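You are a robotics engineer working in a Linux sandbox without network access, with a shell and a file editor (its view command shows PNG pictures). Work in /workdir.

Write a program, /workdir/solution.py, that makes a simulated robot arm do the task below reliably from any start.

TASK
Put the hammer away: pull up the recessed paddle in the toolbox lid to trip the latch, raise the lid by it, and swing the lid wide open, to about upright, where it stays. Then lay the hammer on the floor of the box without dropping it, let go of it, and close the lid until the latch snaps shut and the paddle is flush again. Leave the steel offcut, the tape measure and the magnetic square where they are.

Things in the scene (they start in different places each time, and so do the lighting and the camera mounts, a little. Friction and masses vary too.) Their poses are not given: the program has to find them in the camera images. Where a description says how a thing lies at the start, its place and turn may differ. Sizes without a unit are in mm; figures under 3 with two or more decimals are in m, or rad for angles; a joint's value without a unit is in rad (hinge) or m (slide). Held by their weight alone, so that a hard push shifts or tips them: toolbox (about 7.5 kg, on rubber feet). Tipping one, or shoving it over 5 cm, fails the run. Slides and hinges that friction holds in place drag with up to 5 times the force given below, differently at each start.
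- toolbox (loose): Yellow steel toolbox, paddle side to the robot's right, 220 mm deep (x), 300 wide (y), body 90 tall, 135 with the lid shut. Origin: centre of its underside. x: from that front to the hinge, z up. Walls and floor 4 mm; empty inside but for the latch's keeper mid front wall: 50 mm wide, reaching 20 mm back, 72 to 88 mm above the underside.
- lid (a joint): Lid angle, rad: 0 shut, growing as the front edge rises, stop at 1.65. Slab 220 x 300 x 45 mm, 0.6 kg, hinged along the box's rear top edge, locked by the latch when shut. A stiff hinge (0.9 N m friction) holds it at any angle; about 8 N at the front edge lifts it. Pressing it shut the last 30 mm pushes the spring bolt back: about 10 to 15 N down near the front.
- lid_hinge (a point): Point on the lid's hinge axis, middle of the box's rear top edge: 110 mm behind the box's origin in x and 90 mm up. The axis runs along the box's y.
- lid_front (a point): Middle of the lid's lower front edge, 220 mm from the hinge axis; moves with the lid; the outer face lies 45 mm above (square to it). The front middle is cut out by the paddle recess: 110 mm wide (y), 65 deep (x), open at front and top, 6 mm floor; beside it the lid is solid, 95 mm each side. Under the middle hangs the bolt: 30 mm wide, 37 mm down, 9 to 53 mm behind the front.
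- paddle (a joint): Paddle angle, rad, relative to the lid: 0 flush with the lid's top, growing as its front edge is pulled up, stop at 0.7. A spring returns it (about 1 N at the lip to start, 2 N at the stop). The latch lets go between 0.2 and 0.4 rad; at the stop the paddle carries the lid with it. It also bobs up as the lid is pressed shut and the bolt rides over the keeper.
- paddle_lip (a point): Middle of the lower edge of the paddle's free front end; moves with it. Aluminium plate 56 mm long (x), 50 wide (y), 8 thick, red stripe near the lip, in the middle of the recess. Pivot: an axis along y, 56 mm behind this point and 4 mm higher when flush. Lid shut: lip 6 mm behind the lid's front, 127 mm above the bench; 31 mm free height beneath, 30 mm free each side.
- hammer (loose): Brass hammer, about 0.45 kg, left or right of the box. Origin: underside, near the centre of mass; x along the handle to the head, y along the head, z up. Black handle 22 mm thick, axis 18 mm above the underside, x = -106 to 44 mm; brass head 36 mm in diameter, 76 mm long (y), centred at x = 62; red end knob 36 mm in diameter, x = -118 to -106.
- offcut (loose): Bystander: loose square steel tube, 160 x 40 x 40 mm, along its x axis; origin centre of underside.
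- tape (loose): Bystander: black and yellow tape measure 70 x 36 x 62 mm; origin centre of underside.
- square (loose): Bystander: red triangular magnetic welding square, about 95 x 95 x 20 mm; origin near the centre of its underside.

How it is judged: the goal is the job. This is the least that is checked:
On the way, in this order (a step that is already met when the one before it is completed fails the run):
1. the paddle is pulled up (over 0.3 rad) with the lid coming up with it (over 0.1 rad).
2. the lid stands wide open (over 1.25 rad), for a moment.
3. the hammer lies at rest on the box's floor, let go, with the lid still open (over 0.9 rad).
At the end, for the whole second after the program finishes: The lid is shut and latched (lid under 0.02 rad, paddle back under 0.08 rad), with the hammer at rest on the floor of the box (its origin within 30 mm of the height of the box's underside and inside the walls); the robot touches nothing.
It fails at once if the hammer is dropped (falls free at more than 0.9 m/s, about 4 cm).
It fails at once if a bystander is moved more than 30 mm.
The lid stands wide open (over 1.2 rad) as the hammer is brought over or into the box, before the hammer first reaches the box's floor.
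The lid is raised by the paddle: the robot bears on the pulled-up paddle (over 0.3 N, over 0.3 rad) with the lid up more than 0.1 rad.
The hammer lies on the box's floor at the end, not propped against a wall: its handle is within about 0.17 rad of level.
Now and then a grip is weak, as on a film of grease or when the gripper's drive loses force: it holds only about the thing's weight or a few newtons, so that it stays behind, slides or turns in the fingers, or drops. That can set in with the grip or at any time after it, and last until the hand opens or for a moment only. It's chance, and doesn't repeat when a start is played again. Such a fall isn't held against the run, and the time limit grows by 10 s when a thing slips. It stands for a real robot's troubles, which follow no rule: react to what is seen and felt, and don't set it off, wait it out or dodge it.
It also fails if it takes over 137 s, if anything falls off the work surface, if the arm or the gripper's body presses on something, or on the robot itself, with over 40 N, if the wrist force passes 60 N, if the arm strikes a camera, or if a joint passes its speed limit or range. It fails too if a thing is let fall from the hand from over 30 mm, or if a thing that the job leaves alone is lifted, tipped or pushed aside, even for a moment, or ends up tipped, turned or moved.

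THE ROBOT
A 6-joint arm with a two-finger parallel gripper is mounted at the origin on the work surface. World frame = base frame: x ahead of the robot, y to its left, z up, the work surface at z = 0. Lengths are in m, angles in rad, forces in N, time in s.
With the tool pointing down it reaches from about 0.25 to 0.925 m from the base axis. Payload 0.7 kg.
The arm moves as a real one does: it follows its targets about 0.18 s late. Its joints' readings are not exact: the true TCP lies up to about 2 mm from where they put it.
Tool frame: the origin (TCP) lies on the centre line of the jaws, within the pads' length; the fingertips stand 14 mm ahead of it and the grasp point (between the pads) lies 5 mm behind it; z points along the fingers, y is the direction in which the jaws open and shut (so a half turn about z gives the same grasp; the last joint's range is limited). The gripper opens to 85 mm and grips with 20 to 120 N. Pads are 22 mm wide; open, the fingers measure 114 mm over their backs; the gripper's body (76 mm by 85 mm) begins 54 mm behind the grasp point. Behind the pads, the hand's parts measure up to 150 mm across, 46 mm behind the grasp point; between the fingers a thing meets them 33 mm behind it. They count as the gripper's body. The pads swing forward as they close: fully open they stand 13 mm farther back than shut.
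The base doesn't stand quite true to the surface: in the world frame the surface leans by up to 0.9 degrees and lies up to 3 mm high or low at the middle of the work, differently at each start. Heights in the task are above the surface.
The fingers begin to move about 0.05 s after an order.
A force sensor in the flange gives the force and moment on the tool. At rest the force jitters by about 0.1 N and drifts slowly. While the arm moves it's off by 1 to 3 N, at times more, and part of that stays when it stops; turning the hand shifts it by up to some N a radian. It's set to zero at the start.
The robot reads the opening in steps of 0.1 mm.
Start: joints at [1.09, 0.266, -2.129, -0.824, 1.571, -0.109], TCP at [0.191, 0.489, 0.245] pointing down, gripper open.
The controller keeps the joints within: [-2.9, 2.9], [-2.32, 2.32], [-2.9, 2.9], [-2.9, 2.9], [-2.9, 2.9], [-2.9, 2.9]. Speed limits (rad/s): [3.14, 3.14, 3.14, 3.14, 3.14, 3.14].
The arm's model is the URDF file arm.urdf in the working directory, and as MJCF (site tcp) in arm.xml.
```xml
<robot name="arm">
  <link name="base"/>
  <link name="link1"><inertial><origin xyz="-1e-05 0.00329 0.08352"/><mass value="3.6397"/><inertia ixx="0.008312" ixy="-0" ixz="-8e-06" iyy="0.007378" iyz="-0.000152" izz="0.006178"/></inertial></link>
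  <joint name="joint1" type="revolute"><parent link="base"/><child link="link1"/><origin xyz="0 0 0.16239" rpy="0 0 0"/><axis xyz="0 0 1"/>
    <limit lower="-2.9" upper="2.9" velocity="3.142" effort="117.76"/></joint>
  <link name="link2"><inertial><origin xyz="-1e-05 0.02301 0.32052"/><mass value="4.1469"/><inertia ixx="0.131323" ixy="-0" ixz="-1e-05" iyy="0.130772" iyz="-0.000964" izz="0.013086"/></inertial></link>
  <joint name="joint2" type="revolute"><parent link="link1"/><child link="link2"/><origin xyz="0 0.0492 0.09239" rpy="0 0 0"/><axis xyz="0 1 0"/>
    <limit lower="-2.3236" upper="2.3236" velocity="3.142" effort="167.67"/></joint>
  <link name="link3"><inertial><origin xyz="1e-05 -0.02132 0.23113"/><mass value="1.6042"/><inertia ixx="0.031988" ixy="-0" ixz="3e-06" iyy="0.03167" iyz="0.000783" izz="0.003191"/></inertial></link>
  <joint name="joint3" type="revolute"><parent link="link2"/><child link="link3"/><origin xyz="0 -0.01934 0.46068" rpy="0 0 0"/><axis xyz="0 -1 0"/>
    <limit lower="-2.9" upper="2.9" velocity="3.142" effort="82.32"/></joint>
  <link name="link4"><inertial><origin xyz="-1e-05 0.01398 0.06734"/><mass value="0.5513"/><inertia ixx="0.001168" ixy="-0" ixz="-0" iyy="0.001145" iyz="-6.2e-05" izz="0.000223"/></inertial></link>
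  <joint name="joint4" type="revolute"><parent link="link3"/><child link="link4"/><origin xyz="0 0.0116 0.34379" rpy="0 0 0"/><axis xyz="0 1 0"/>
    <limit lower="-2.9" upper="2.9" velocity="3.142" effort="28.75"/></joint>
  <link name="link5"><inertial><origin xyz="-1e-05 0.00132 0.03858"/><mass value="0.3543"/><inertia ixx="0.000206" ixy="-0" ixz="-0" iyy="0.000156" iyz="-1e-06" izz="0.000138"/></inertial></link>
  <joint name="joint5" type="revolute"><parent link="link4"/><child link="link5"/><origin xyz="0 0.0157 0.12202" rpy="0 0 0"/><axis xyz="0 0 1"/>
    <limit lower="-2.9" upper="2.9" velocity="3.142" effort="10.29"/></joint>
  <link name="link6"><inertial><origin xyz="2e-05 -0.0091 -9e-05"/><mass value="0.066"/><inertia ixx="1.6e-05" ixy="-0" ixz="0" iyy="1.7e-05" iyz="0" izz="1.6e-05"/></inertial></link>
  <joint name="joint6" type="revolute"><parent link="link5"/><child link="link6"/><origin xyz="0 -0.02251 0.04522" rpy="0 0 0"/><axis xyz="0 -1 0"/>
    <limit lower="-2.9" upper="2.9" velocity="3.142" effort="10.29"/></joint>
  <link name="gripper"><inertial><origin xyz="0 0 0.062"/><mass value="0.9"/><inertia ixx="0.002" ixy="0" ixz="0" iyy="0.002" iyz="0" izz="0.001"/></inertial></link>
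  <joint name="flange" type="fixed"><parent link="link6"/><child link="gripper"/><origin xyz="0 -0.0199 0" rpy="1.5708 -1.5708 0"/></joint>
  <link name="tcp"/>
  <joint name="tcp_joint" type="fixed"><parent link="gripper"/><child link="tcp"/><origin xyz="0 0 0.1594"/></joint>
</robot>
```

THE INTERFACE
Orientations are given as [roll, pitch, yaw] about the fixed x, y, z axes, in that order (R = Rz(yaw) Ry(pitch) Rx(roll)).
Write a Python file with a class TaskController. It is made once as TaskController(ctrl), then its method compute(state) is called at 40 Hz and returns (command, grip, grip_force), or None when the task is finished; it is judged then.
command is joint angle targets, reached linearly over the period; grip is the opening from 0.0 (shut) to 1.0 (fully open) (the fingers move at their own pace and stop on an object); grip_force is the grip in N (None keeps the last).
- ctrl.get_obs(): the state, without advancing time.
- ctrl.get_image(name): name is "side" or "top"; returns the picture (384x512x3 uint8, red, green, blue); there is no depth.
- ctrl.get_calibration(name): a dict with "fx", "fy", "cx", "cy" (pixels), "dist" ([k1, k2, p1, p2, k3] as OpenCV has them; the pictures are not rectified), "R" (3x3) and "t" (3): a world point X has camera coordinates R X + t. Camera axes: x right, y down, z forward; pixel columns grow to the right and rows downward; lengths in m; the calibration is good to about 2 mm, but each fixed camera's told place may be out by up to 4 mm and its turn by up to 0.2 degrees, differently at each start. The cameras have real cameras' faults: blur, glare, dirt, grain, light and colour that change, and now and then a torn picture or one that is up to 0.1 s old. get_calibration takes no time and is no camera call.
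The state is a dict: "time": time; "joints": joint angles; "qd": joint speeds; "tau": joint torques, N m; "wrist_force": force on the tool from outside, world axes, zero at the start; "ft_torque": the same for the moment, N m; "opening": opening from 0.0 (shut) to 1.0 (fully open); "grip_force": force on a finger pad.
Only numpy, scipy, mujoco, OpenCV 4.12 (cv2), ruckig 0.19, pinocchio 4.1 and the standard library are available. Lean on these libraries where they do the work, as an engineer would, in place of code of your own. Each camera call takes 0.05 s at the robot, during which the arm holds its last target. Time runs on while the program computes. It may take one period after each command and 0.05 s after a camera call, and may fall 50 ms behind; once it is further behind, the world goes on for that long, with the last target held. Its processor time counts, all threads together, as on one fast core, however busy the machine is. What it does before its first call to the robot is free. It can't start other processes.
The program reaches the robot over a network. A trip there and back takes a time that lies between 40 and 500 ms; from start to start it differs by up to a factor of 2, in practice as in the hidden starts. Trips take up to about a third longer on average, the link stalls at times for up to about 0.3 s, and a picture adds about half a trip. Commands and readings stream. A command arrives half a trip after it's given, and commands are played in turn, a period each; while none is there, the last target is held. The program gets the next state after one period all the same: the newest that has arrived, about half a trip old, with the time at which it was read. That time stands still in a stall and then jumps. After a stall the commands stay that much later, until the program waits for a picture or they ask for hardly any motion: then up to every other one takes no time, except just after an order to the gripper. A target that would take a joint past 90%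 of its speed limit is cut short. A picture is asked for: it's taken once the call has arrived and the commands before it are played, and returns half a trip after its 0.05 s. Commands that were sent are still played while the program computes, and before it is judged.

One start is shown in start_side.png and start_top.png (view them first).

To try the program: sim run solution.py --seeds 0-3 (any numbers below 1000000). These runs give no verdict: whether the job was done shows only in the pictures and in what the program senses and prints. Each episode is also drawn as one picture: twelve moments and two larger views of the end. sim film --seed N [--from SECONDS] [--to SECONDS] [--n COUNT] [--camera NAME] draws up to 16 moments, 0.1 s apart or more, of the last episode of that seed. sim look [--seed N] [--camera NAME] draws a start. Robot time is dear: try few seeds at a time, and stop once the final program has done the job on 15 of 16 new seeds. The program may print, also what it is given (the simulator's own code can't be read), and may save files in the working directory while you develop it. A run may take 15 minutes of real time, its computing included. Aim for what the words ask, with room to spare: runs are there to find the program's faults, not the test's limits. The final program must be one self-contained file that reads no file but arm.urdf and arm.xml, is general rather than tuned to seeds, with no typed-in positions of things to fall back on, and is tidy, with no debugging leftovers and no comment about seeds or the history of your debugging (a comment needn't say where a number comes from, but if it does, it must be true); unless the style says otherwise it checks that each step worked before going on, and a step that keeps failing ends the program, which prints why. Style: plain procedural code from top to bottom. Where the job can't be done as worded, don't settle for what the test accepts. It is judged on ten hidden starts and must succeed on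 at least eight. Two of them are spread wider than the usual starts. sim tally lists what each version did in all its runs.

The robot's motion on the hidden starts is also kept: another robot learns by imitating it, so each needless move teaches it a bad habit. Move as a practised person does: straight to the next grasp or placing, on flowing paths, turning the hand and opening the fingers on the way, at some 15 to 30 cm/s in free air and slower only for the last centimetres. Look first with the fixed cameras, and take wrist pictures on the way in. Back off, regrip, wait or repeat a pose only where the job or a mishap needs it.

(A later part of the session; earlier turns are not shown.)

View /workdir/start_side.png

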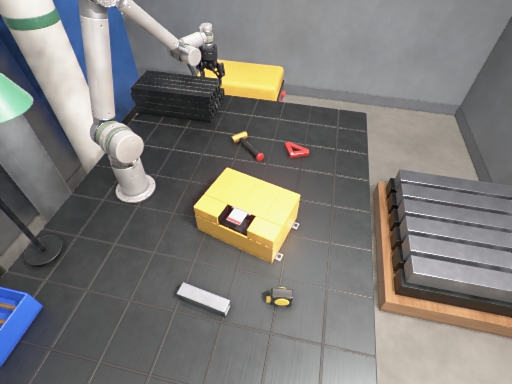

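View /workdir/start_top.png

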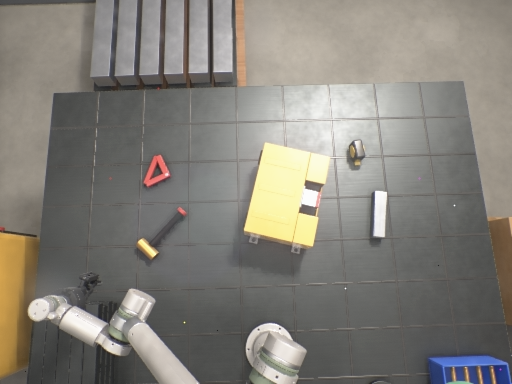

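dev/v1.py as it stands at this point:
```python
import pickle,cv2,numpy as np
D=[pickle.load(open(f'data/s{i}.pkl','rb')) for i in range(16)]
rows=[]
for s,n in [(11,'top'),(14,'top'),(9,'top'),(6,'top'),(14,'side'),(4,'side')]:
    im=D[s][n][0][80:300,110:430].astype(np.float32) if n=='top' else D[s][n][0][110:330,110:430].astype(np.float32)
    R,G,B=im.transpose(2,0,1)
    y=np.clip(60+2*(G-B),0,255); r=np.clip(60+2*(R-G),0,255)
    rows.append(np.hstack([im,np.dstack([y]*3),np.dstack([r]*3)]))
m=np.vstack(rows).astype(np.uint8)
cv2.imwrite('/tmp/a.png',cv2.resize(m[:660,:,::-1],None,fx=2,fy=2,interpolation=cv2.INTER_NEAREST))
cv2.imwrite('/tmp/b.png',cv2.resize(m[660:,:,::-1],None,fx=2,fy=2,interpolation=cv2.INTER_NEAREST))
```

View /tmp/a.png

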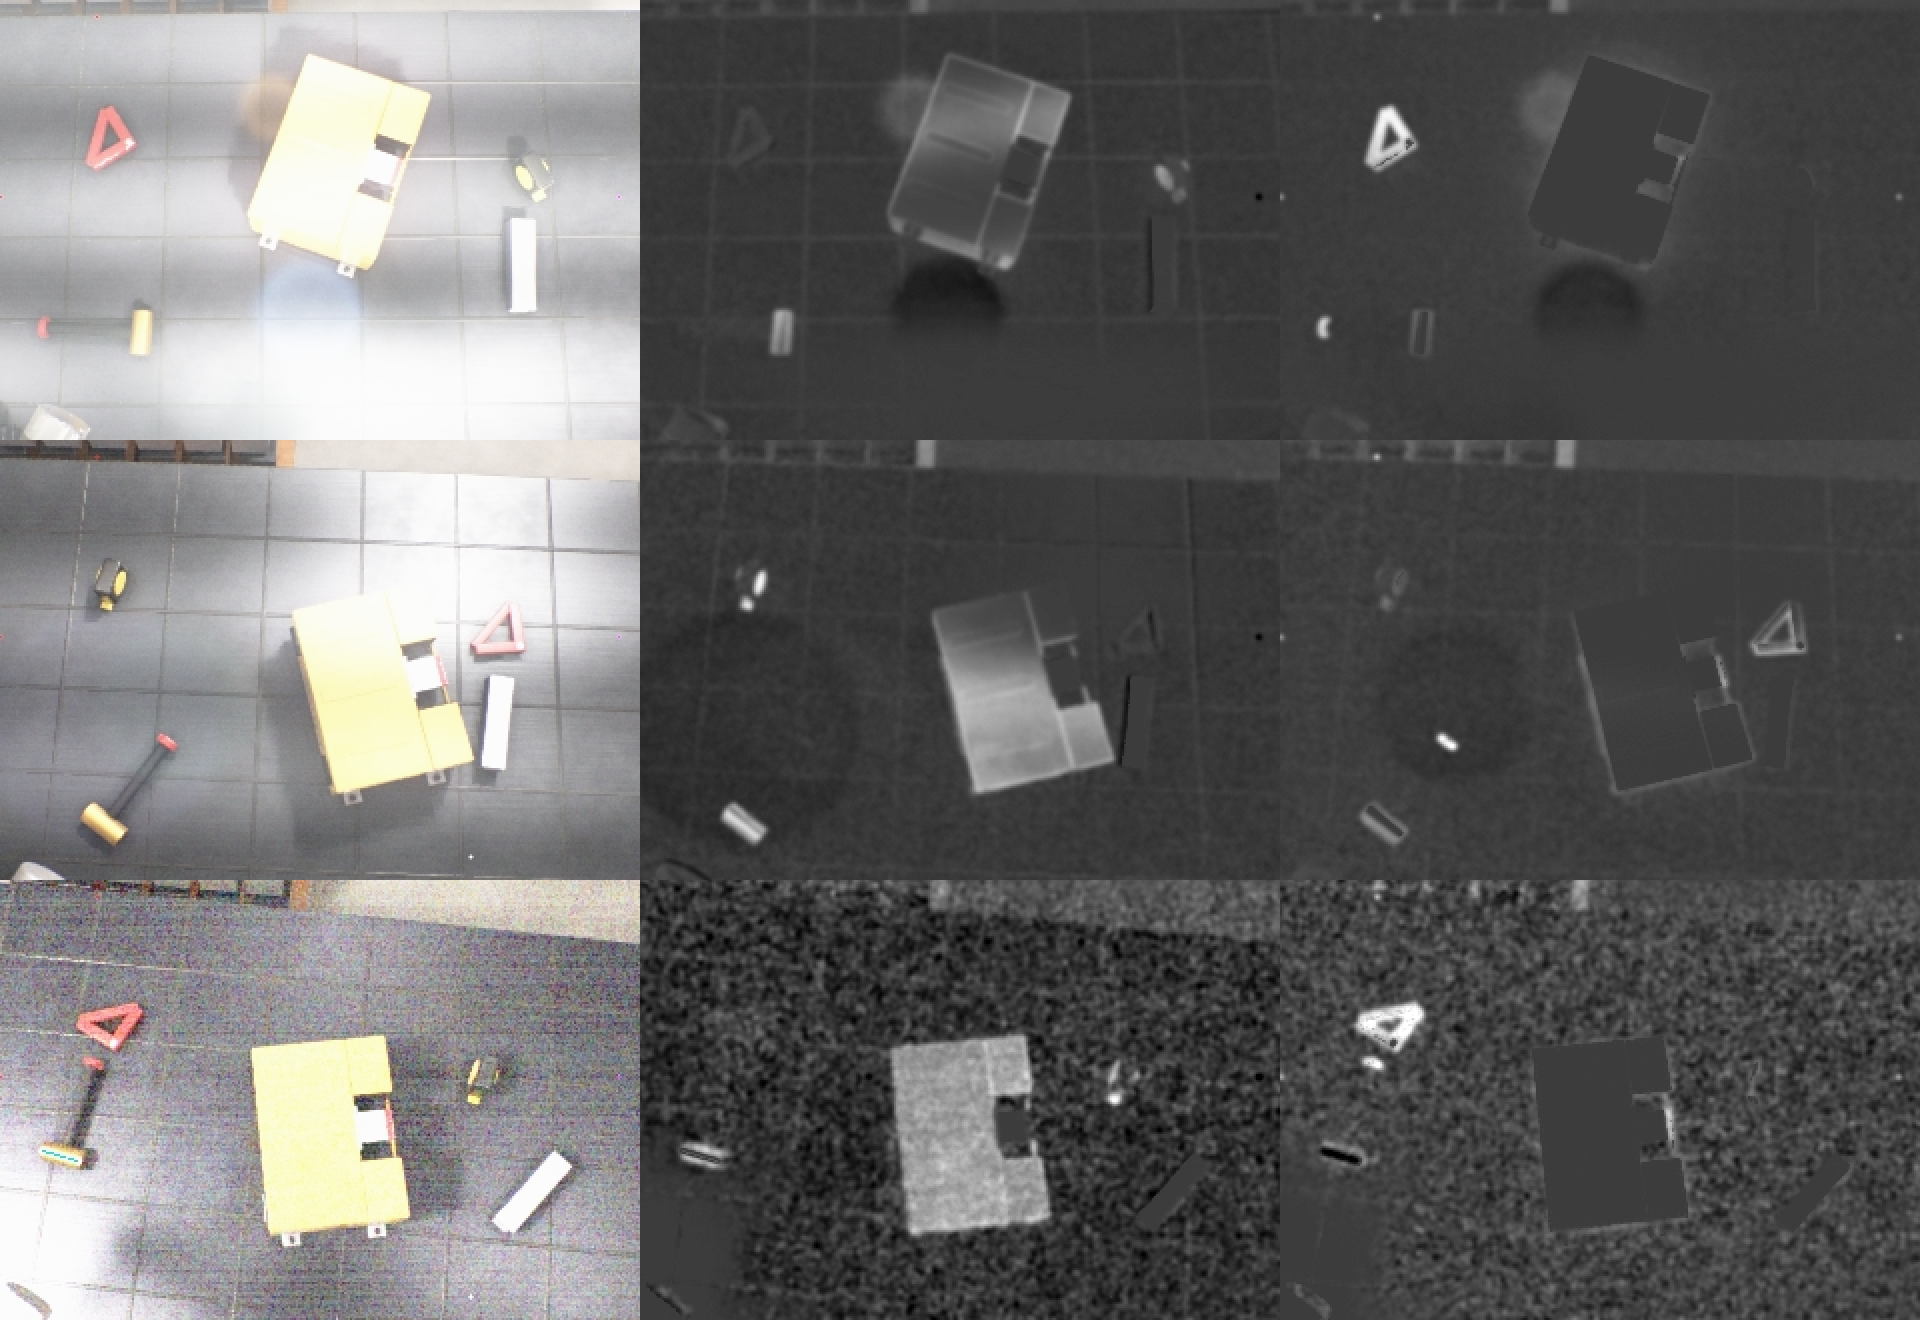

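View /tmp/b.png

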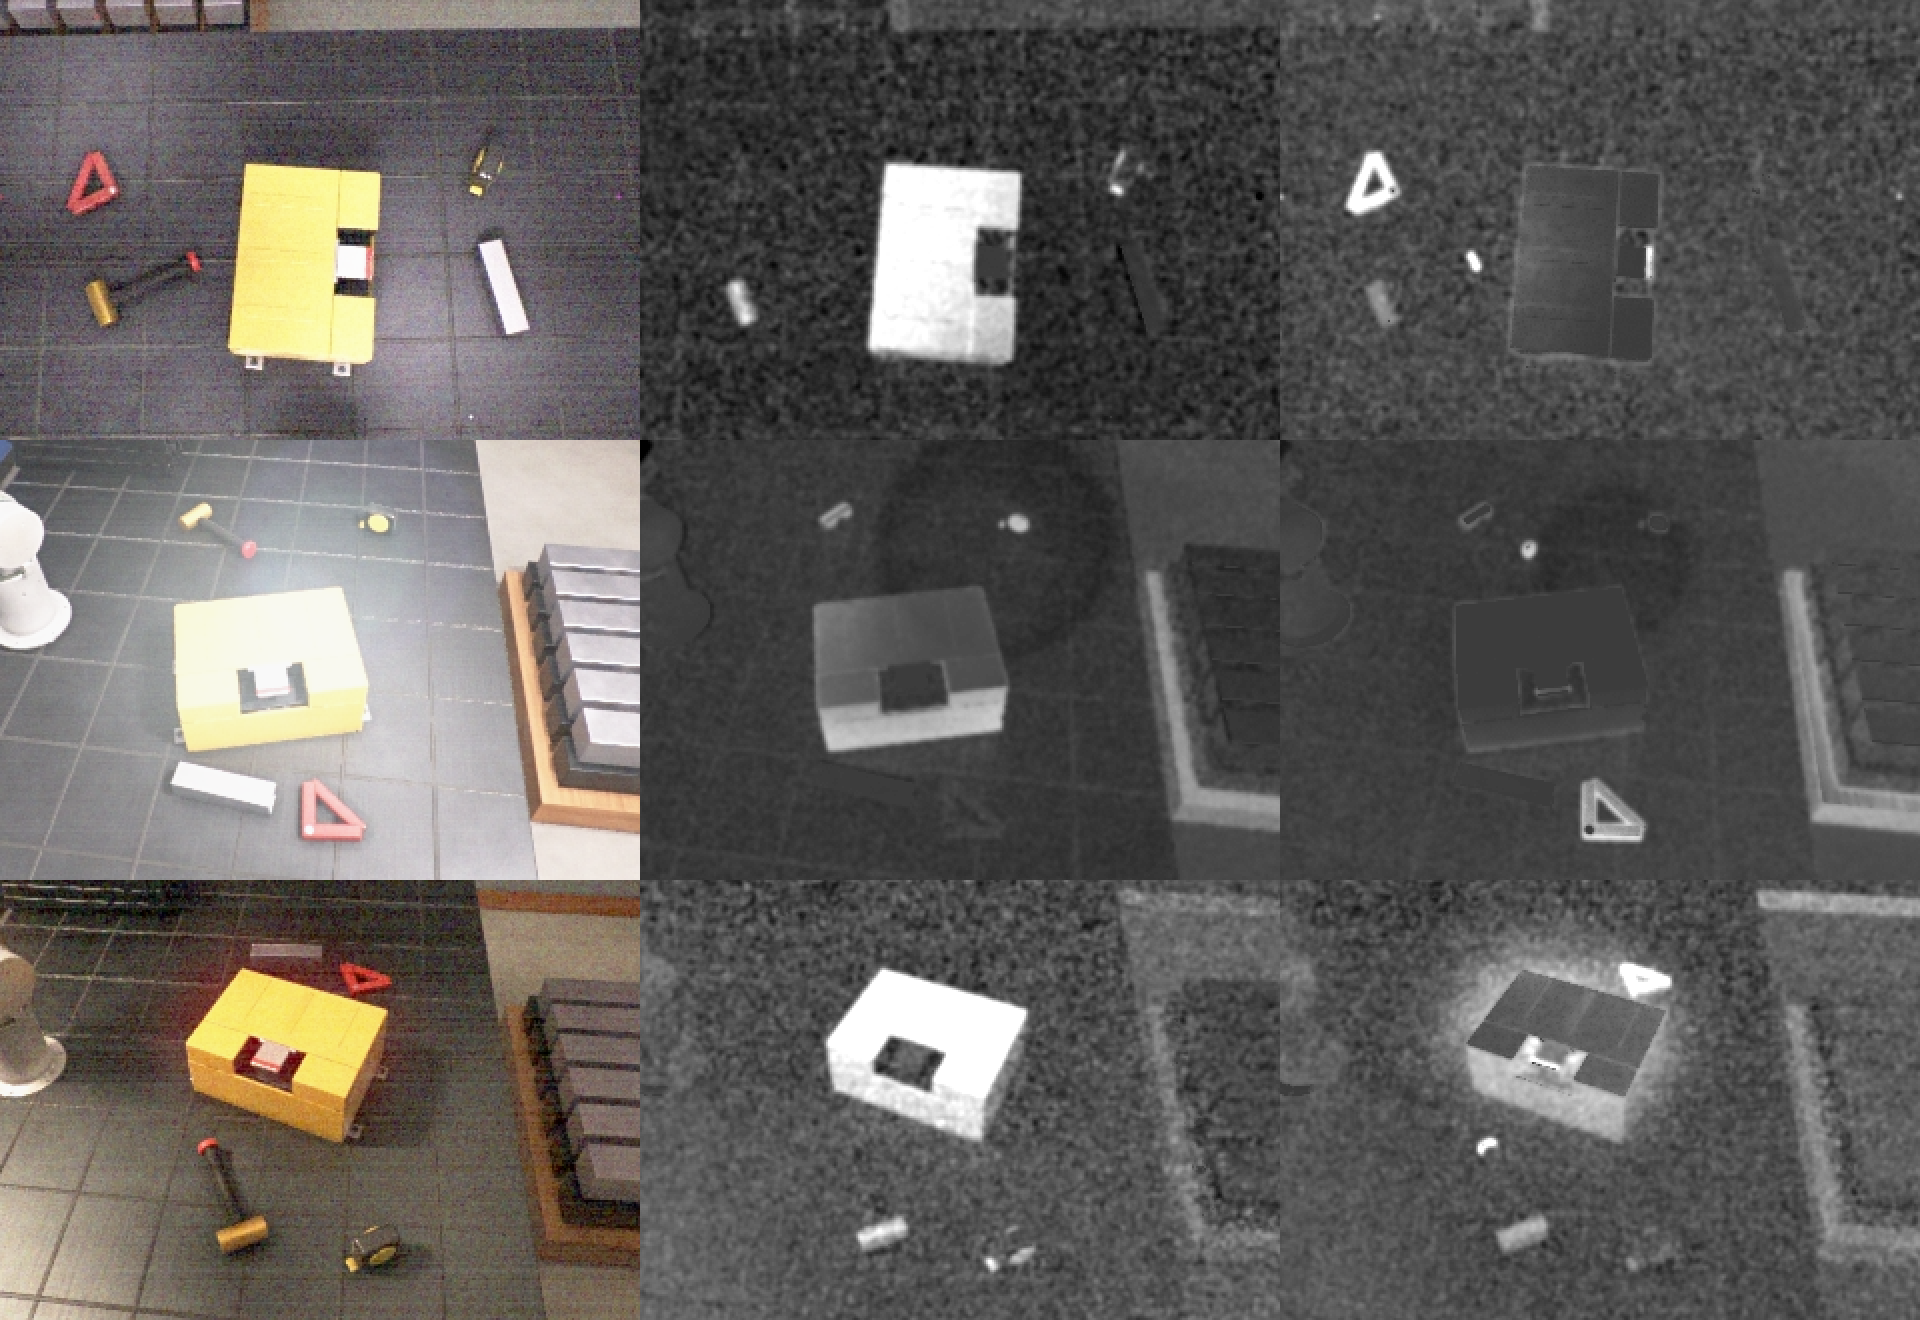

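```bash
cd /workdir; cat > dev/vis.py <<'E'
import cv2
import numpy as np
from scipy.ndimage import map_coordinates
from scipy.optimize import least_squares, minimize
from scipy.spatial.transform import Rotation as Rot

def frame(p, yaw=0.0, pitch=0.0):
    T = np.eye(4); T[:3,:3] = Rot.from_euler('yz',[pitch,yaw]).as_matrix(); T[:3,3]=p
    return T
def apply(T, p):
    return np.asarray(p) @ T[:3,:3].T + T[:3,3]
def unit(v):
    return v/np.linalg.norm(v,axis=-1,keepdims=True)

def make_view(img, cal):
    rgb = cv2.GaussianBlur(img.astype(np.float32),(0,0),0.8)
    r,g,b = rgb.transpose(2,0,1)
    R,t = np.array(cal['R']),np.array(cal['t'])
    return dict(cal=cal,R=R,t=t,eye=-R.T@t,shift=np.zeros(2),yellow=g-b,red=r-g,brass=r-b,dark=-(r+g)/2,img=img)

def project(view, pts):
    c = view['cal']; k1,k2,p1,p2,k3 = c['dist']
    X = pts @ view['R'].T + view['t']
    x,y = X[...,0]/X[...,2], X[...,1]/X[...,2]
    r2 = x*x+y*y
    s = 1+r2*(k1+r2*(k2+r2*k3))
    u = x*s+2*p1*x*y+p2*(r2+2*x*x); v = y*s+p1*(r2+2*y*y)+2*p2*x*y
    return np.stack([c['fx']*u+c['cx'],c['fy']*v+c['cy']],-1)+view['shift']

def sample(img, uv):
    return map_coordinates(img,[uv[...,1],uv[...,0]],order=1,mode='nearest')

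def box_edges(eye):
    """Points on the shut box's outline as seen from eye (box frame), with their edge directions and a point inside the yellow."""
    lo,hi = np.array([-.11,-.15,0]),np.array([.11,.15,.135])
    segs=[]
    for k in range(3):
        i,j=(k+1)%3,(k+2)%3
        for si in (0,1):
            for sj in (0,1):
                a=lo.copy(); a[i]=(lo,hi)[si][i]; a[j]=(lo,hi)[sj][j]
                b=a.copy(); b[k]=hi[k]
                if (eye[i]>hi[i] if si else eye[i]<lo[i]) != (eye[j]>hi[j] if sj else eye[j]<lo[j]):
                    segs.append((a,b,(lo+hi)/2))
    segs.append(([-.045,-.055,.135],[-.045,.055,.135],[0,0,.135]))
    for s in (-1,1):
        segs.append(([-.11,s*.055,.135],[-.045,s*.055,.135],[-.08,s*.1,.135]))
    out=[]
    for a,b,inner in segs:
        a,b=np.array(a),np.array(b); L=np.linalg.norm(b-a)
        for s in np.arange(.012,L-.008,.008):
            p=a+(b-a)*s/L
            if not (p[0]<-.109 and abs(p[1])<.065 and p[2]>.1):
                out.append((p,p+(b-a)*.01,inner))
    return np.array(out).transpose(1,0,2)

def find_box(views):
    step=.008
    gx,gy=np.meshgrid(np.arange(.05,1.1,step),np.arange(-.55,.55,step),indexing='ij')
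    grid=np.stack([gx,gy,np.full_like(gx,.135)],-1)
    lid=0
    for v in views:
        y=sample(v['yellow'],project(v,grid))
        lid=lid+np.clip((y-np.median(y)-10)/30,0,1)
    tx,ty=np.meshgrid(*[np.arange(-27,28)*step]*2,indexing='ij')
    best=(-1,)
    for yaw in np.radians(np.arange(30,151,4)):
        bx,by=tx*np.cos(yaw)+ty*np.sin(yaw),-tx*np.sin(yaw)+ty*np.cos(yaw)
        t=(abs(bx)<.11)&(abs(by)<.15)&~((bx<-.045)&(abs(by)<.055))
        m=cv2.matchTemplate(lid.astype(np.float32),(t-t.mean()).astype(np.float32),cv2.TM_CCORR)
        i,j=np.unravel_index(m.argmax(),m.shape)
        best=max(best,(m[i,j],gx[i+27,j+27],gy[i+27,j+27],yaw))
    x=np.r_[best[1],best[2],0,best[3],np.zeros(6)]
    for reach in (7,4,2.5):
        T=frame(x[:3],x[3]); obs=[]
        for k,v in enumerate(views):
            p,ahead,inner=box_edges(apply(np.linalg.inv(T),v['eye']))
            uv,uv2,uvi=(project(v,apply(T,a))+x[4+2*k:6+2*k] for a in (p,ahead,inner))
            t=unit(uv2-uv); n=t[:,::-1]*[1,-1]
            n*=np.sign(np.sum(n*(uv-uvi),1))[:,None]
            s=np.arange(-reach-1,reach+1.01,.25)
            prof=sum(sample(v['yellow'],uv[:,None]+s[:,None]*n[:,None]+d*t[:,None]) for d in (-1.5,0,1.5))/3
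            drop=prof[:,:-8]-prof[:,8:]
            w=np.clip(drop-.7*drop.max(1,keepdims=True),0,None)+1e-9
            off=(w*s[4:-4]).sum(1)/w.sum(1)
            ok=drop.max(1)>10
            obs.append((p[ok],(uv+off[:,None]*n)[ok],n[ok],len(p)))
        def misfit(x):
            T=frame(x[:3],x[3])
            return [np.sum((project(v,apply(T,p))+x[4+2*k:6+2*k]-uv)*n,1)+x[8+k] for k,(v,(p,uv,n,_)) in enumerate(zip(views,obs))]
        def res(x):
            r=np.concatenate(misfit(x))
            return np.r_[r/np.sqrt(1+(r/.7)**2)**.75*.6,x[2]/.0022,x[4:8]/.9,x[8:]/.7]
        x=least_squares(res,x,x_scale=[.003]*3+[.02]+[1]*6,method='lm').x
    fit=[np.sum(abs(r)<1)/o[3] for r,o in zip(misfit(x),obs)]
    for k,v in enumerate(views): v['shift']=x[4+2*k:6+2*k]
    return x,fit,obs

if __name__=='__main__':
    import pickle,time
    np.set_printoptions(precision=2,suppress=True,linewidth=170)
    tiles=[]
    for s in range(16):
        d=pickle.load(open(f'data/s{s}.pkl','rb'))
        for k in range(2):
            views=[make_view(d[n][k],d['cal_'+n]) for n in ('top','side')]
            t=time.process_time(); x,fit,obs=find_box(views); t=time.process_time()-t
            print(s,k,x[:3]*1000,round(np.degrees(x[3]),2),x[4:],np.array(fit),round(t,2))
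        if s in (0,2,11,14):
            for v,o in zip(views,obs):
                im=cv2.resize(v['img'],None,fx=3,fy=3,interpolation=cv2.INTER_CUBIC)
                T=frame(x[:3],x[3])
                for a in o[1]: cv2.circle(im,tuple(np.round(a*3+1).astype(int)),1,(0,0,255),-1)
                for a in project(v,apply(T,o[0])): cv2.circle(im,tuple(np.round(a*3+1).astype(int)),1,(255,0,0),-1)
                c=(project(v,apply(T,[0,0,.1]))*3).astype(int)
                tiles.append(im[c[1]-220:c[1]+220,c[0]-220:c[0]+220])
    cv2.imwrite('/tmp/a.png',np.vstack([np.hstack(tiles[0::2]),np.hstack(tiles[1::2])])[...,::-1])
E
python dev/vis.py
cat > dev/armpic.py <<'E'
import sys; sys.path.insert(0,'dev')
from vis import *
import mujoco,pickle
m=mujoco.MjModel.from_xml_path('arm.xml'); dd=mujoco.MjData(m)
d=pickle.load(open('data/s7.pkl','rb')); dd.qpos[:]=d['st']['joints']; mujoco.mj_kinematics(m,dd)
T=[]
for n,(x0,x1,y0,y1) in (('top',(0,170,230,384)),('side',(60,230,0,154))):
    v=make_view(d[n][0],d['cal_'+n]); im=cv2.resize(v['img'],None,fx=6,fy=6,interpolation=cv2.INTER_CUBIC)
    for b in range(1,m.nbody):
        p=dd.xpos[b]; R=dd.xmat[b].reshape(3,3)
        for a,c in ((0,(255,0,0)),(1,(0,255,0)),(2,(0,0,255))):
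            u=np.round(project(v,np.array([p,p+R[:,a]*.05]))*6+2.5).astype(int); cv2.line(im,tuple(u[0]),tuple(u[1]),c,1)
        cv2.putText(im,str(b),tuple(u[0]),0,.6,(255,0,255),2)
    T.append(im[y0*6:y1*6,x0*6:x1*6])
cv2.imwrite('/tmp/b.png',np.hstack(T)[...,::-1]); print(dd.xpos)
E
python dev/armpic.py
```

View /tmp/a.png

View /tmp/b.png

```text
0 0 [611.99  28.29  -0.27] 69.26 [ 0.16 -0.25 -0.28 -0.21  0.07 -0.16] [0.99 0.86] 0.28
0 1 [611.96  28.26  -0.27] 69.26 [ 0.14 -0.25 -0.29 -0.2   0.06 -0.18] [0.99 0.87] 0.19
1 0 [667.6   81.46  -1.16] 109.0 [-0.31  0.14 -0.02  0.67  0.32  0.35] [0.99 0.95] 0.26
1 1 [667.64  81.26  -1.33] 108.93 [-0.35  0.16  0.01  0.74  0.26  0.23] [1.   0.95] 0.25
2 0 [442.25 -75.37  -0.83] 72.63 [ 0.35  0.24  0.37 -0.17 -0.29 -0.39] [0.95 0.86] 0.32
2 1 [442.22 -75.33  -0.8 ] 72.61 [ 0.35  0.23  0.37 -0.17 -0.38 -0.38] [0.97 0.84] 0.36
3 0 [568.09 -42.62  -0.79] 93.55 [ 0.29  0.01  0.15 -0.02 -0.34 -0.34] [0.8  0.98] 0.36
3 1 [568.08 -42.66  -0.78] 93.46 [ 0.27  0.02  0.16 -0.02 -0.32 -0.32] [0.81 0.99] 0.24
4 0 [527.47  27.62  -0.34] 72.06 [ 0.14 -0.18 -0.22 -0.15  0.03 -0.18] [0.98 0.91] 0.32
4 1 [527.66  27.44  -0.38] 72.05 [ 0.08 -0.14 -0.19 -0.09  0.02 -0.12] [0.98 0.9 ] 0.31
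5 0 [654.44  -6.81  -0.32] 80.61 [ 0.42  0.21  0.32 -0.4   0.2   0.06] [0.99 0.79] 0.15
5 1 [654.43  -6.67  -0.29] 80.58 [ 0.47  0.22  0.36 -0.44  0.14  0.07] [0.99 0.78] 0.18
6 0 [472.66 -11.75   0.79] 84.61 [ 0.64 -0.15 -0.2  -0.96  0.24 -0.22] [0.96 0.8 ] 0.29
6 1 [472.97 -11.75   0.76] 84.59 [ 0.61 -0.19 -0.23 -0.92  0.19 -0.22] [0.97 0.83] 0.28
7 0 [568.04  66.7    0.45] 78.43 [ 0.71 -0.11 -0.08 -0.82 -0.1   0.31] [0.97 0.97] 0.23
7 1 [568.09  66.68   0.44] 78.42 [ 0.71 -0.12 -0.1  -0.81 -0.09  0.31] [0.98 0.97] 0.24
8 0 [527.22 101.94  -0.37] 102.06 [ 0.03 -0.13 -0.15  0.05 -0.01  0.26] [1.   0.98] 0.22
8 1 [527.2  101.9   -0.33] 102.04 [ 0.04 -0.14 -0.14  0.05  0.03  0.26] [0.97 0.98] 0.21
9 0 [491.5  -32.68  -0.04] 101.7 [ 0.14 -0.84 -0.84 -0.05  0.38 -0.39] [0.92 0.59] 0.28
9 1 [491.35 -32.8    0.09] 101.69 [ 0.13 -0.84 -0.79 -0.06  0.41 -0.4 ] [0.91 0.59] 0.27
10 0 [555.56  30.36   0.05] 75.1 [ 0.4   0.41  0.35 -0.61  0.02 -0.01] [1.  0.5] 0.17
10 1 [555.22  30.57   0.05] 75.1 [ 0.48  0.31  0.27 -0.68 -0.03 -0.04] [0.99 0.5 ] 0.19
11 0 [614.31 -45.08  -0.01] 69.95 [ 0.3   0.38  0.42 -0.2   0.68  0.1 ] [0.7  0.89] 0.2
11 1 [614.4  -45.12  -0.42] 70.04 [ 0.26  0.32  0.36 -0.11  0.47 -0.05] [0.85 0.89] 0.18
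12 0 [462.82 148.52  -0.28] 76.69 [-0.09 -0.46 -0.44  0.33  0.01  0.31] [0.95 0.97] 0.17
12 1 [462.92 148.41  -0.5 ] 76.7 [-0.14 -0.45 -0.44  0.5   0.06  0.12] [0.95 0.98] 0.19
13 0 [498.21  -1.08  -0.47] 79.55 [-0.13 -1.1  -1.16  0.04 -0.29 -0.19] [0.97 0.89] 0.29
13 1 [498.16  -1.11  -0.41] 79.5 [-0.13 -1.09 -1.15  0.04 -0.27 -0.2 ] [0.96 0.89] 0.22
14 0 [ 500.6  -109.69   -0.25] 105.64 [ 0.1  -0.12 -0.07  0.05 -0.7   0.42] [0.59 0.73] 0.22
14 1 [ 502.38 -108.59   -0.24] 105.49 [-0.1  -0.66 -0.65  0.27 -0.27  0.41] [0.75 0.64] 0.19
15 0 [613.85 -45.44  -0.81] 70.54 [ 0.02  0.    0.01  0.12 -0.11  0.02] [0.92 0.93] 0.22
15 1 [613.86 -45.38  -0.77] 70.56 [ 0.04  0.    0.03  0.08 -0.14  0.09] [0.92 0.93] 0.19
[[ 0.          0.          0.        ]
 [ 0.          0.          0.16239   ]
 [-0.04361945  0.02275926  0.25478   ]
 [ 0.02959384  0.12126841  0.69923006]
 [ 0.12728135  0.33356862  0.44681791]
 [ 0.1698069   0.44901092  0.44665742]
 [ 0.19071105  0.48907567  0.42408796]
 [ 0.19069868  0.4890526   0.40418797]]
```

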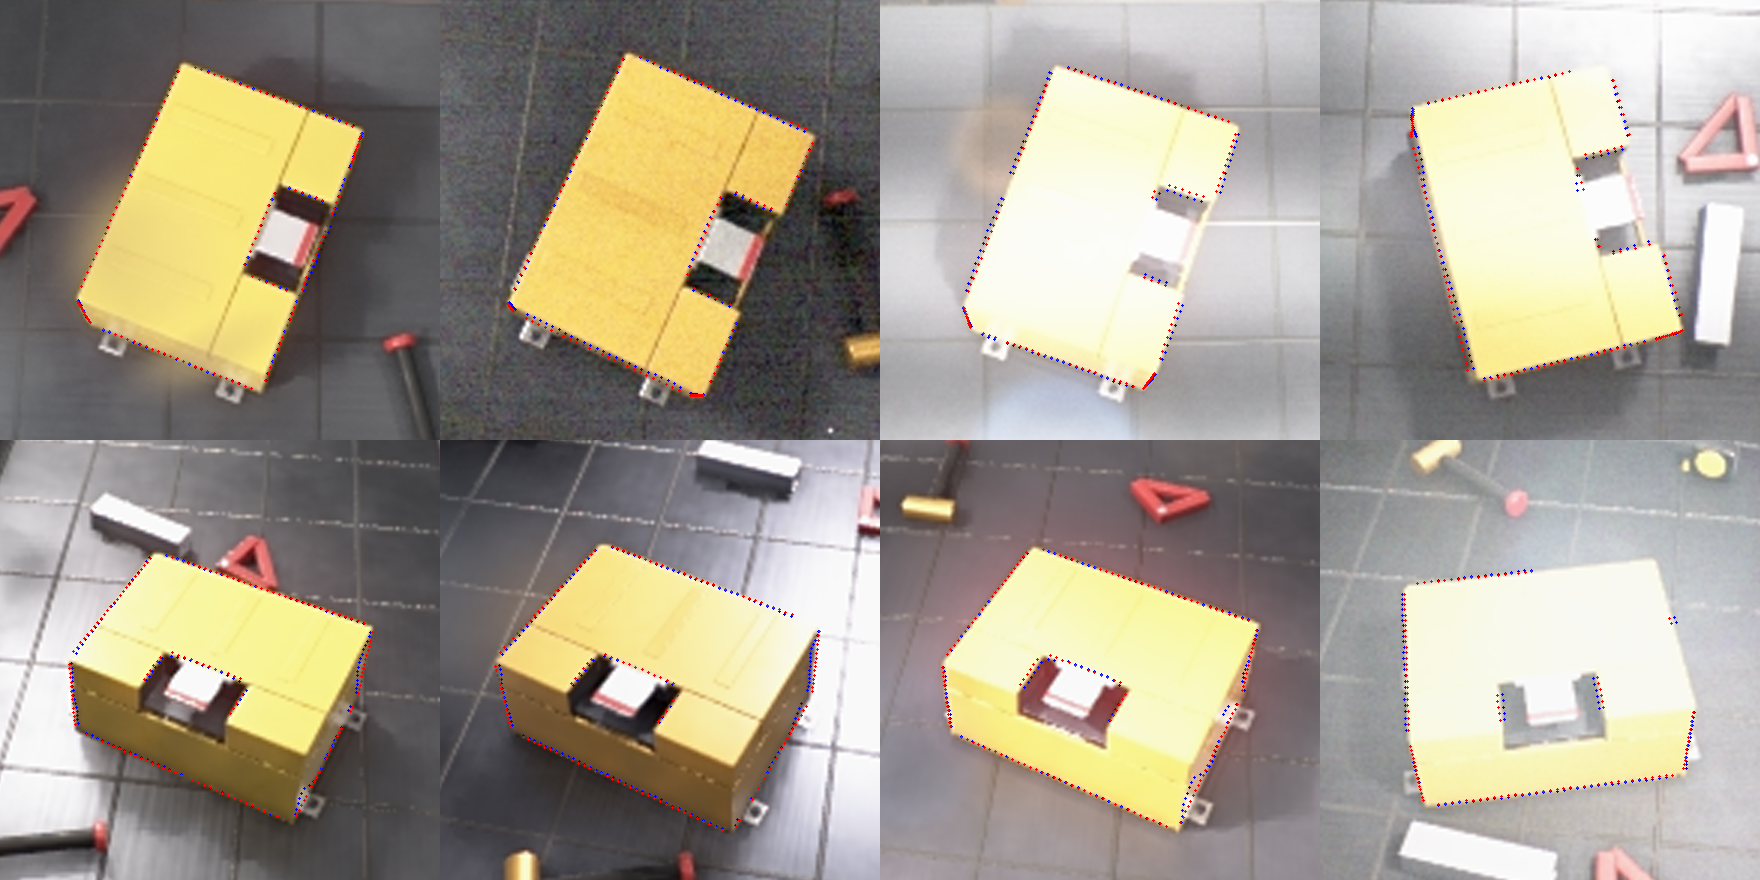

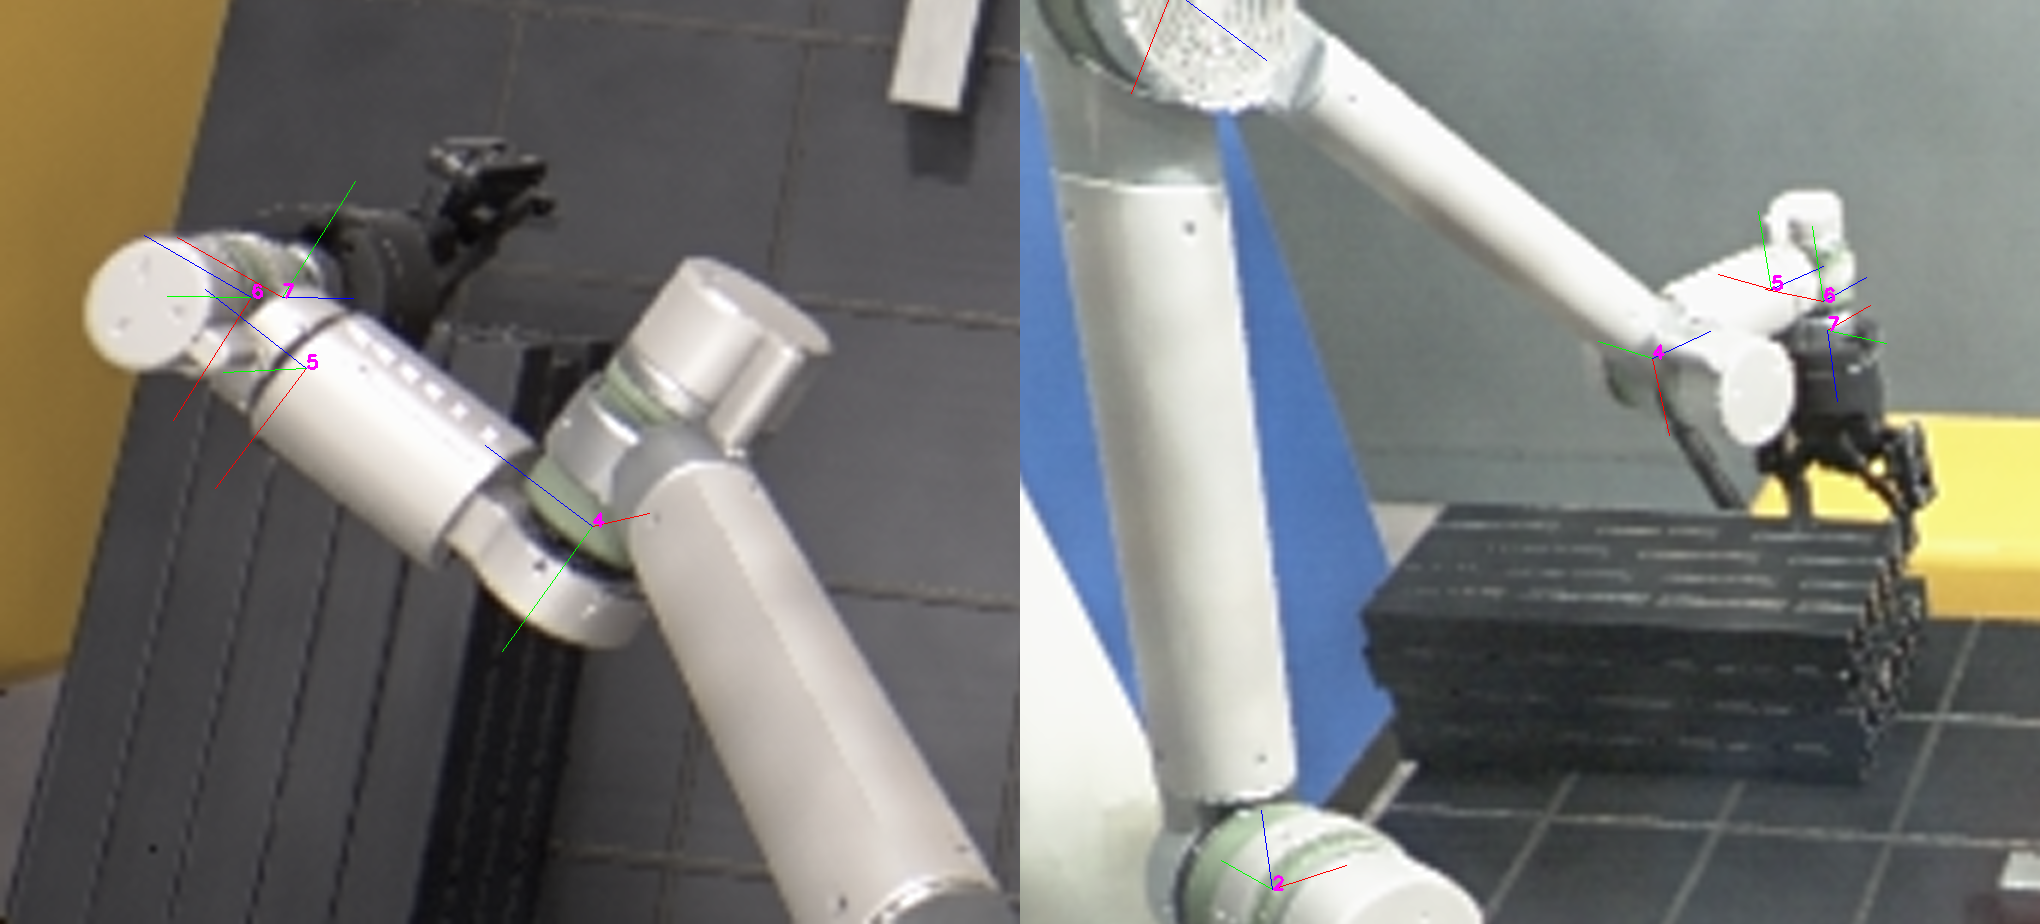

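```bash
cd /workdir; cat > dev/ham.py <<'E'
import sys; sys.path.insert(0,'dev')
from vis import *
from scipy.ndimage import maximum_filter
UP=np.array([0,0,1.])
def back_project(view, uv, z):
    c=view['cal']; K=np.array([[c['fx'],0,c['cx']],[0,c['fy'],c['cy']],[0,0,1]])
    xy=cv2.undistortPoints((uv-view['shift']).reshape(-1,1,2),K,np.array(c['dist']))[:,0]
    ray=np.c_[xy,np.ones(len(xy))]@view['R']
    return view['eye']+ray*((z-view['eye'][2])/ray[:,2])[:,None]

def hammer_cues(view, poses):
    """poses: x,y,z of axis at origin, yaw, rise"""
    p=poses[:,None,:3]; yaw,rise=poses[:,3],poses[:,4]
    ax=np.stack([np.cos(yaw)*np.cos(rise),np.sin(yaw)*np.cos(rise),np.sin(rise)],-1)[:,None]
    ay=np.stack([-np.sin(yaw),np.cos(yaw),0*yaw],-1)[:,None]
    ray=unit(p-view['eye'])
    across=unit(np.cross(ax,ray)); along=unit(np.cross(ay,ray))
    def look(ch,centre,u,v,offs):
        o=np.array(offs)*1e-3
        return sample(view[ch],project(view,centre+o[:,:1]*u+o[:,1:]*v))
    knob=p-.112*ax; head=p+.062*ax
    k_in=look('red',knob,ax,across,[(0,-10),(0,0),(0,10)]).mean(1)
    k_out=look('red',knob,ax,across,[(0,-28),(0,28),(-24,-10),(-24,10),(24,-10),(24,10)])
    knob_c=np.tanh((k_in[:,None]-k_out)/50).mean(1)
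    ins=[(y,s*11) for y in (-24,0,24) for s in (-1,1)]+[(s*31,x) for s in (-1,1) for x in (-7,7)]
    outs=[(y,s*26) for y in (-24,0,24) for s in (-1,1)]+[(s*50,x) for s in (-1,1) for x in (-7,7)]
    head_c=np.tanh((look('brass',head,ay,along,ins)-look('brass',head,ay,along,outs))/50).mean(1)
    xs=np.arange(-90,31,20)
    h_in=look('dark',p,ax,across,[(x,s*5) for s in (-1,1) for x in xs]); h_out=look('dark',p,ax,across,[(x,s*18) for s in (-1,1) for x in xs])
    handle_c=np.tanh((h_in-h_out)/30).mean(1)
    return np.stack([knob_c,head_c,handle_c],1)

def find_hammer(views, box):
    top=views[0]
    blob=cv2.GaussianBlur(top['red'],(0,0),1.2)-cv2.GaussianBlur(top['red'],(0,0),5)
    v,u=np.nonzero((blob==maximum_filter(blob,7))&(blob>6))
    knobs=back_project(top,np.c_[u,v].astype(float),box[2,3]+.018)
    local=apply(np.linalg.inv(box),knobs)
    ok=(knobs[:,0]>.1)&(knobs[:,0]<.95)&(abs(knobs[:,1])<.65)&((abs(local[:,0])>.11)|(abs(local[:,1])>.15))
    knobs=knobs[ok][np.argsort(-blob[v,u][ok])[:25]]
    yaws=np.radians(np.arange(0,360,3))
    poses=np.array([[k[0]+.112*np.cos(a),k[1]+.112*np.sin(a),k[2],a,0] for k in knobs for a in yaws])
    def score(poses):
        c=[hammer_cues(v,poses) for v in views]
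        return c[0]@[1,1,.6]+c[0][:,:2].min(1)+np.clip(c[1],0,None)@[.7,.7,.4]
    s=score(poses); best=poses[s.argmax()]
    far=np.linalg.norm(poses[:,:2]-best[:2],axis=1)>.05
    second=s[far].max(); first=s.max()
    rng=np.random.default_rng(0); sig=np.array([.004,.004,.003,.04,0])
    for _ in range(6):
        poses=best+sig*rng.standard_normal((200,5))
        s=score(poses); e=poses[np.argsort(-s)[:25]]; best=e.mean(0); sig=e.std(0)*1.15
    return best,first,second,np.array([hammer_cues(v,best[None])[0] for v in views])

if __name__=='__main__':
    import pickle,time
    np.set_printoptions(precision=2,suppress=True,linewidth=170)
    tiles=[];out=[]
    for s in range(16):
        d=pickle.load(open(f'data/s{s}.pkl','rb'))
        for k in range(2):
            views=[make_view(d[n][k],d['cal_'+n]) for n in ('top','side')]
            x,fit,obs=find_box(views)
            t=time.process_time(); h,a,b,c=find_hammer(views,frame(x[:3],x[3])); t=time.process_time()-t
            print(s,k,h[:3]*1000,round(np.degrees(h[3]),1),round(a,2),round(b,2),c.ravel(),round(t,2))
        out.append(np.r_[x[:4],h[:4]])
        for v in views:
            im=cv2.resize(v['img'],None,fx=3,fy=3,interpolation=cv2.INTER_CUBIC)
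            T=frame(h[:3],h[3])
            for a in project(v,apply(T,[[-.112,0,0],[0,0,0],[.062,0,0],[.062,.038,0],[.062,-.038,0]])): cv2.circle(im,tuple(np.round(a*3+1).astype(int)),2,(0,0,255),-1)
            tiles.append(cv2.getRectSubPix(im,(240,240),tuple(map(float,project(v,apply(T,[-.02,0,0]))*3))))
    cv2.imwrite('/tmp/a.png',np.vstack([np.hstack(tiles[8*i:8*i+8]) for i in range(4)])[...,::-1])
    np.save('data/poses.npy',out)
E
python dev/ham.py
```

View /tmp/a.png

```text
0 0 [ 386.01 -216.96   22.7 ] 194.2 4.43 2.45 [0.93 0.92 0.27 0.91 0.91 0.98] 0.13
0 1 [ 385.93 -216.41   22.54] 194.2 4.41 2.45 [0.93 0.91 0.24 0.91 0.91 0.97] 0.16
1 0 [ 432.7  -464.18   14.65] 230.0 4.71 2.84 [0.96 0.93 0.34 0.95 0.95 0.92] 0.19
1 1 [ 432.78 -464.12   15.03] 230.0 4.68 2.82 [0.97 0.93 0.32 0.95 0.95 0.9 ] 0.22
2 0 [ 410.   -327.25   12.07] 201.4 4.04 2.33 [0.88 0.93 0.07 0.9  0.72 0.55] 0.18
2 1 [ 410.52 -327.27   12.35] 201.7 4.05 2.21 [0.87 0.92 0.1  0.92 0.72 0.57] 0.19
3 0 [ 422.55 -335.13   16.47] 177.7 4.17 2.53 [0.94 0.89 0.28 0.95 0.89 0.67] 0.18
3 1 [ 422.66 -335.06   16.51] 177.7 4.36 2.46 [0.94 0.88 0.29 0.95 0.89 0.7 ] 0.24
4 0 [ 464.25 -260.22   25.01] 298.4 4.37 2.13 [0.94 0.92 0.53 0.9  0.91 0.26] 0.24
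4 1 [ 464.33 -260.51   24.77] 298.3 4.34 2.13 [0.94 0.93 0.52 0.9  0.89 0.34] 0.24
5 0 [411.8  327.72  22.68] 228.4 4.23 2.15 [0.89 0.89 0.76 0.85 0.62 0.96] 0.17
5 1 [411.74 328.21  21.51] 228.6 4.2 2.2 [0.9  0.89 0.73 0.83 0.62 0.97] 0.18
6 0 [452.98 286.59  22.22] 114.7 3.45 2.39 [ 0.91  0.91  0.35 -0.03  0.83 -0.05] 0.2
6 1 [452.68 285.16  23.48] 114.5 3.27 2.47 [ 0.92  0.9   0.21 -0.03  0.82 -0.12] 0.21
7 0 [ 445.67 -251.14   10.52] 70.5 4.27 1.85 [0.95 0.91 0.37 0.95 0.89 0.36] 0.16
7 1 [ 445.65 -250.95   10.51] 70.5 4.27 1.86 [0.95 0.9  0.38 0.95 0.9  0.36] 0.18
8 0 [423.44 345.01  26.33] 34.5 3.31 1.76 [ 0.94  0.91  0.26 -0.03  0.59  0.1 ] 0.19
8 1 [423.29 345.15  26.31] 34.8 3.23 1.8 [ 0.94  0.92  0.26 -0.02  0.59  0.1 ] 0.15
9 0 [478.7  405.27  19.31] 171.3 3.85 1.83 [0.87 0.67 0.8  0.78 0.54 0.65] 0.19
9 1 [478.74 404.63  19.75] 171.5 3.49 1.75 [0.84 0.65 0.84 0.79 0.54 0.64] 0.16
10 0 [ 396.65 -382.96   20.54] 48.4 4.25 1.72 [0.94 0.93 0.62 0.88 0.61 0.39] 0.15
10 1 [ 396.72 -383.02   19.8 ] 48.5 4.23 1.63 [0.93 0.92 0.59 0.88 0.6  0.41] 0.12
11 0 [331.06 362.82  19.29] 267.0 3.41 1.43 [0.81 0.69 0.27 0.69 0.8  0.22] 0.16
11 1 [330.92 362.2   19.8 ] 267.0 3.3 1.42 [0.76 0.64 0.26 0.73 0.82 0.21] 0.16
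12 0 [ 500.9  -258.48   26.03] 316.8 4.45 1.97 [0.96 0.89 0.72 0.97 0.95 0.14] 0.21
12 1 [ 500.85 -258.23   26.32] 316.9 4.39 1.89 [0.96 0.88 0.75 0.97 0.95 0.11] 0.2
13 0 [ 323.72 -315.88   21.23] 137.1 4.25 2.01 [0.94 0.91 0.4  0.96 0.91 0.56] 0.15
13 1 [ 324.06 -315.64   21.71] 136.7 4.21 2.03 [0.94 0.92 0.38 0.96 0.92 0.53] 0.15
14 0 [315.19 309.01  12.54] 145.8 3.78 1.61 [ 0.93  0.89  0.5   0.79  0.64 -0.29] 0.12
14 1 [314.68 309.15  11.87] 146.0 3.8 1.53 [ 0.95  0.9   0.4   0.77  0.63 -0.13] 0.14
15 0 [511.76 324.15  21.29] 18.0 4.04 2.05 [ 0.94  0.9   0.49  0.76  0.75 -0.4 ] 0.1
15 1 [511.76 324.26  20.95] 17.9 4.04 2.04 [ 0.94  0.9   0.48  0.76  0.76 -0.43] 0.11
```

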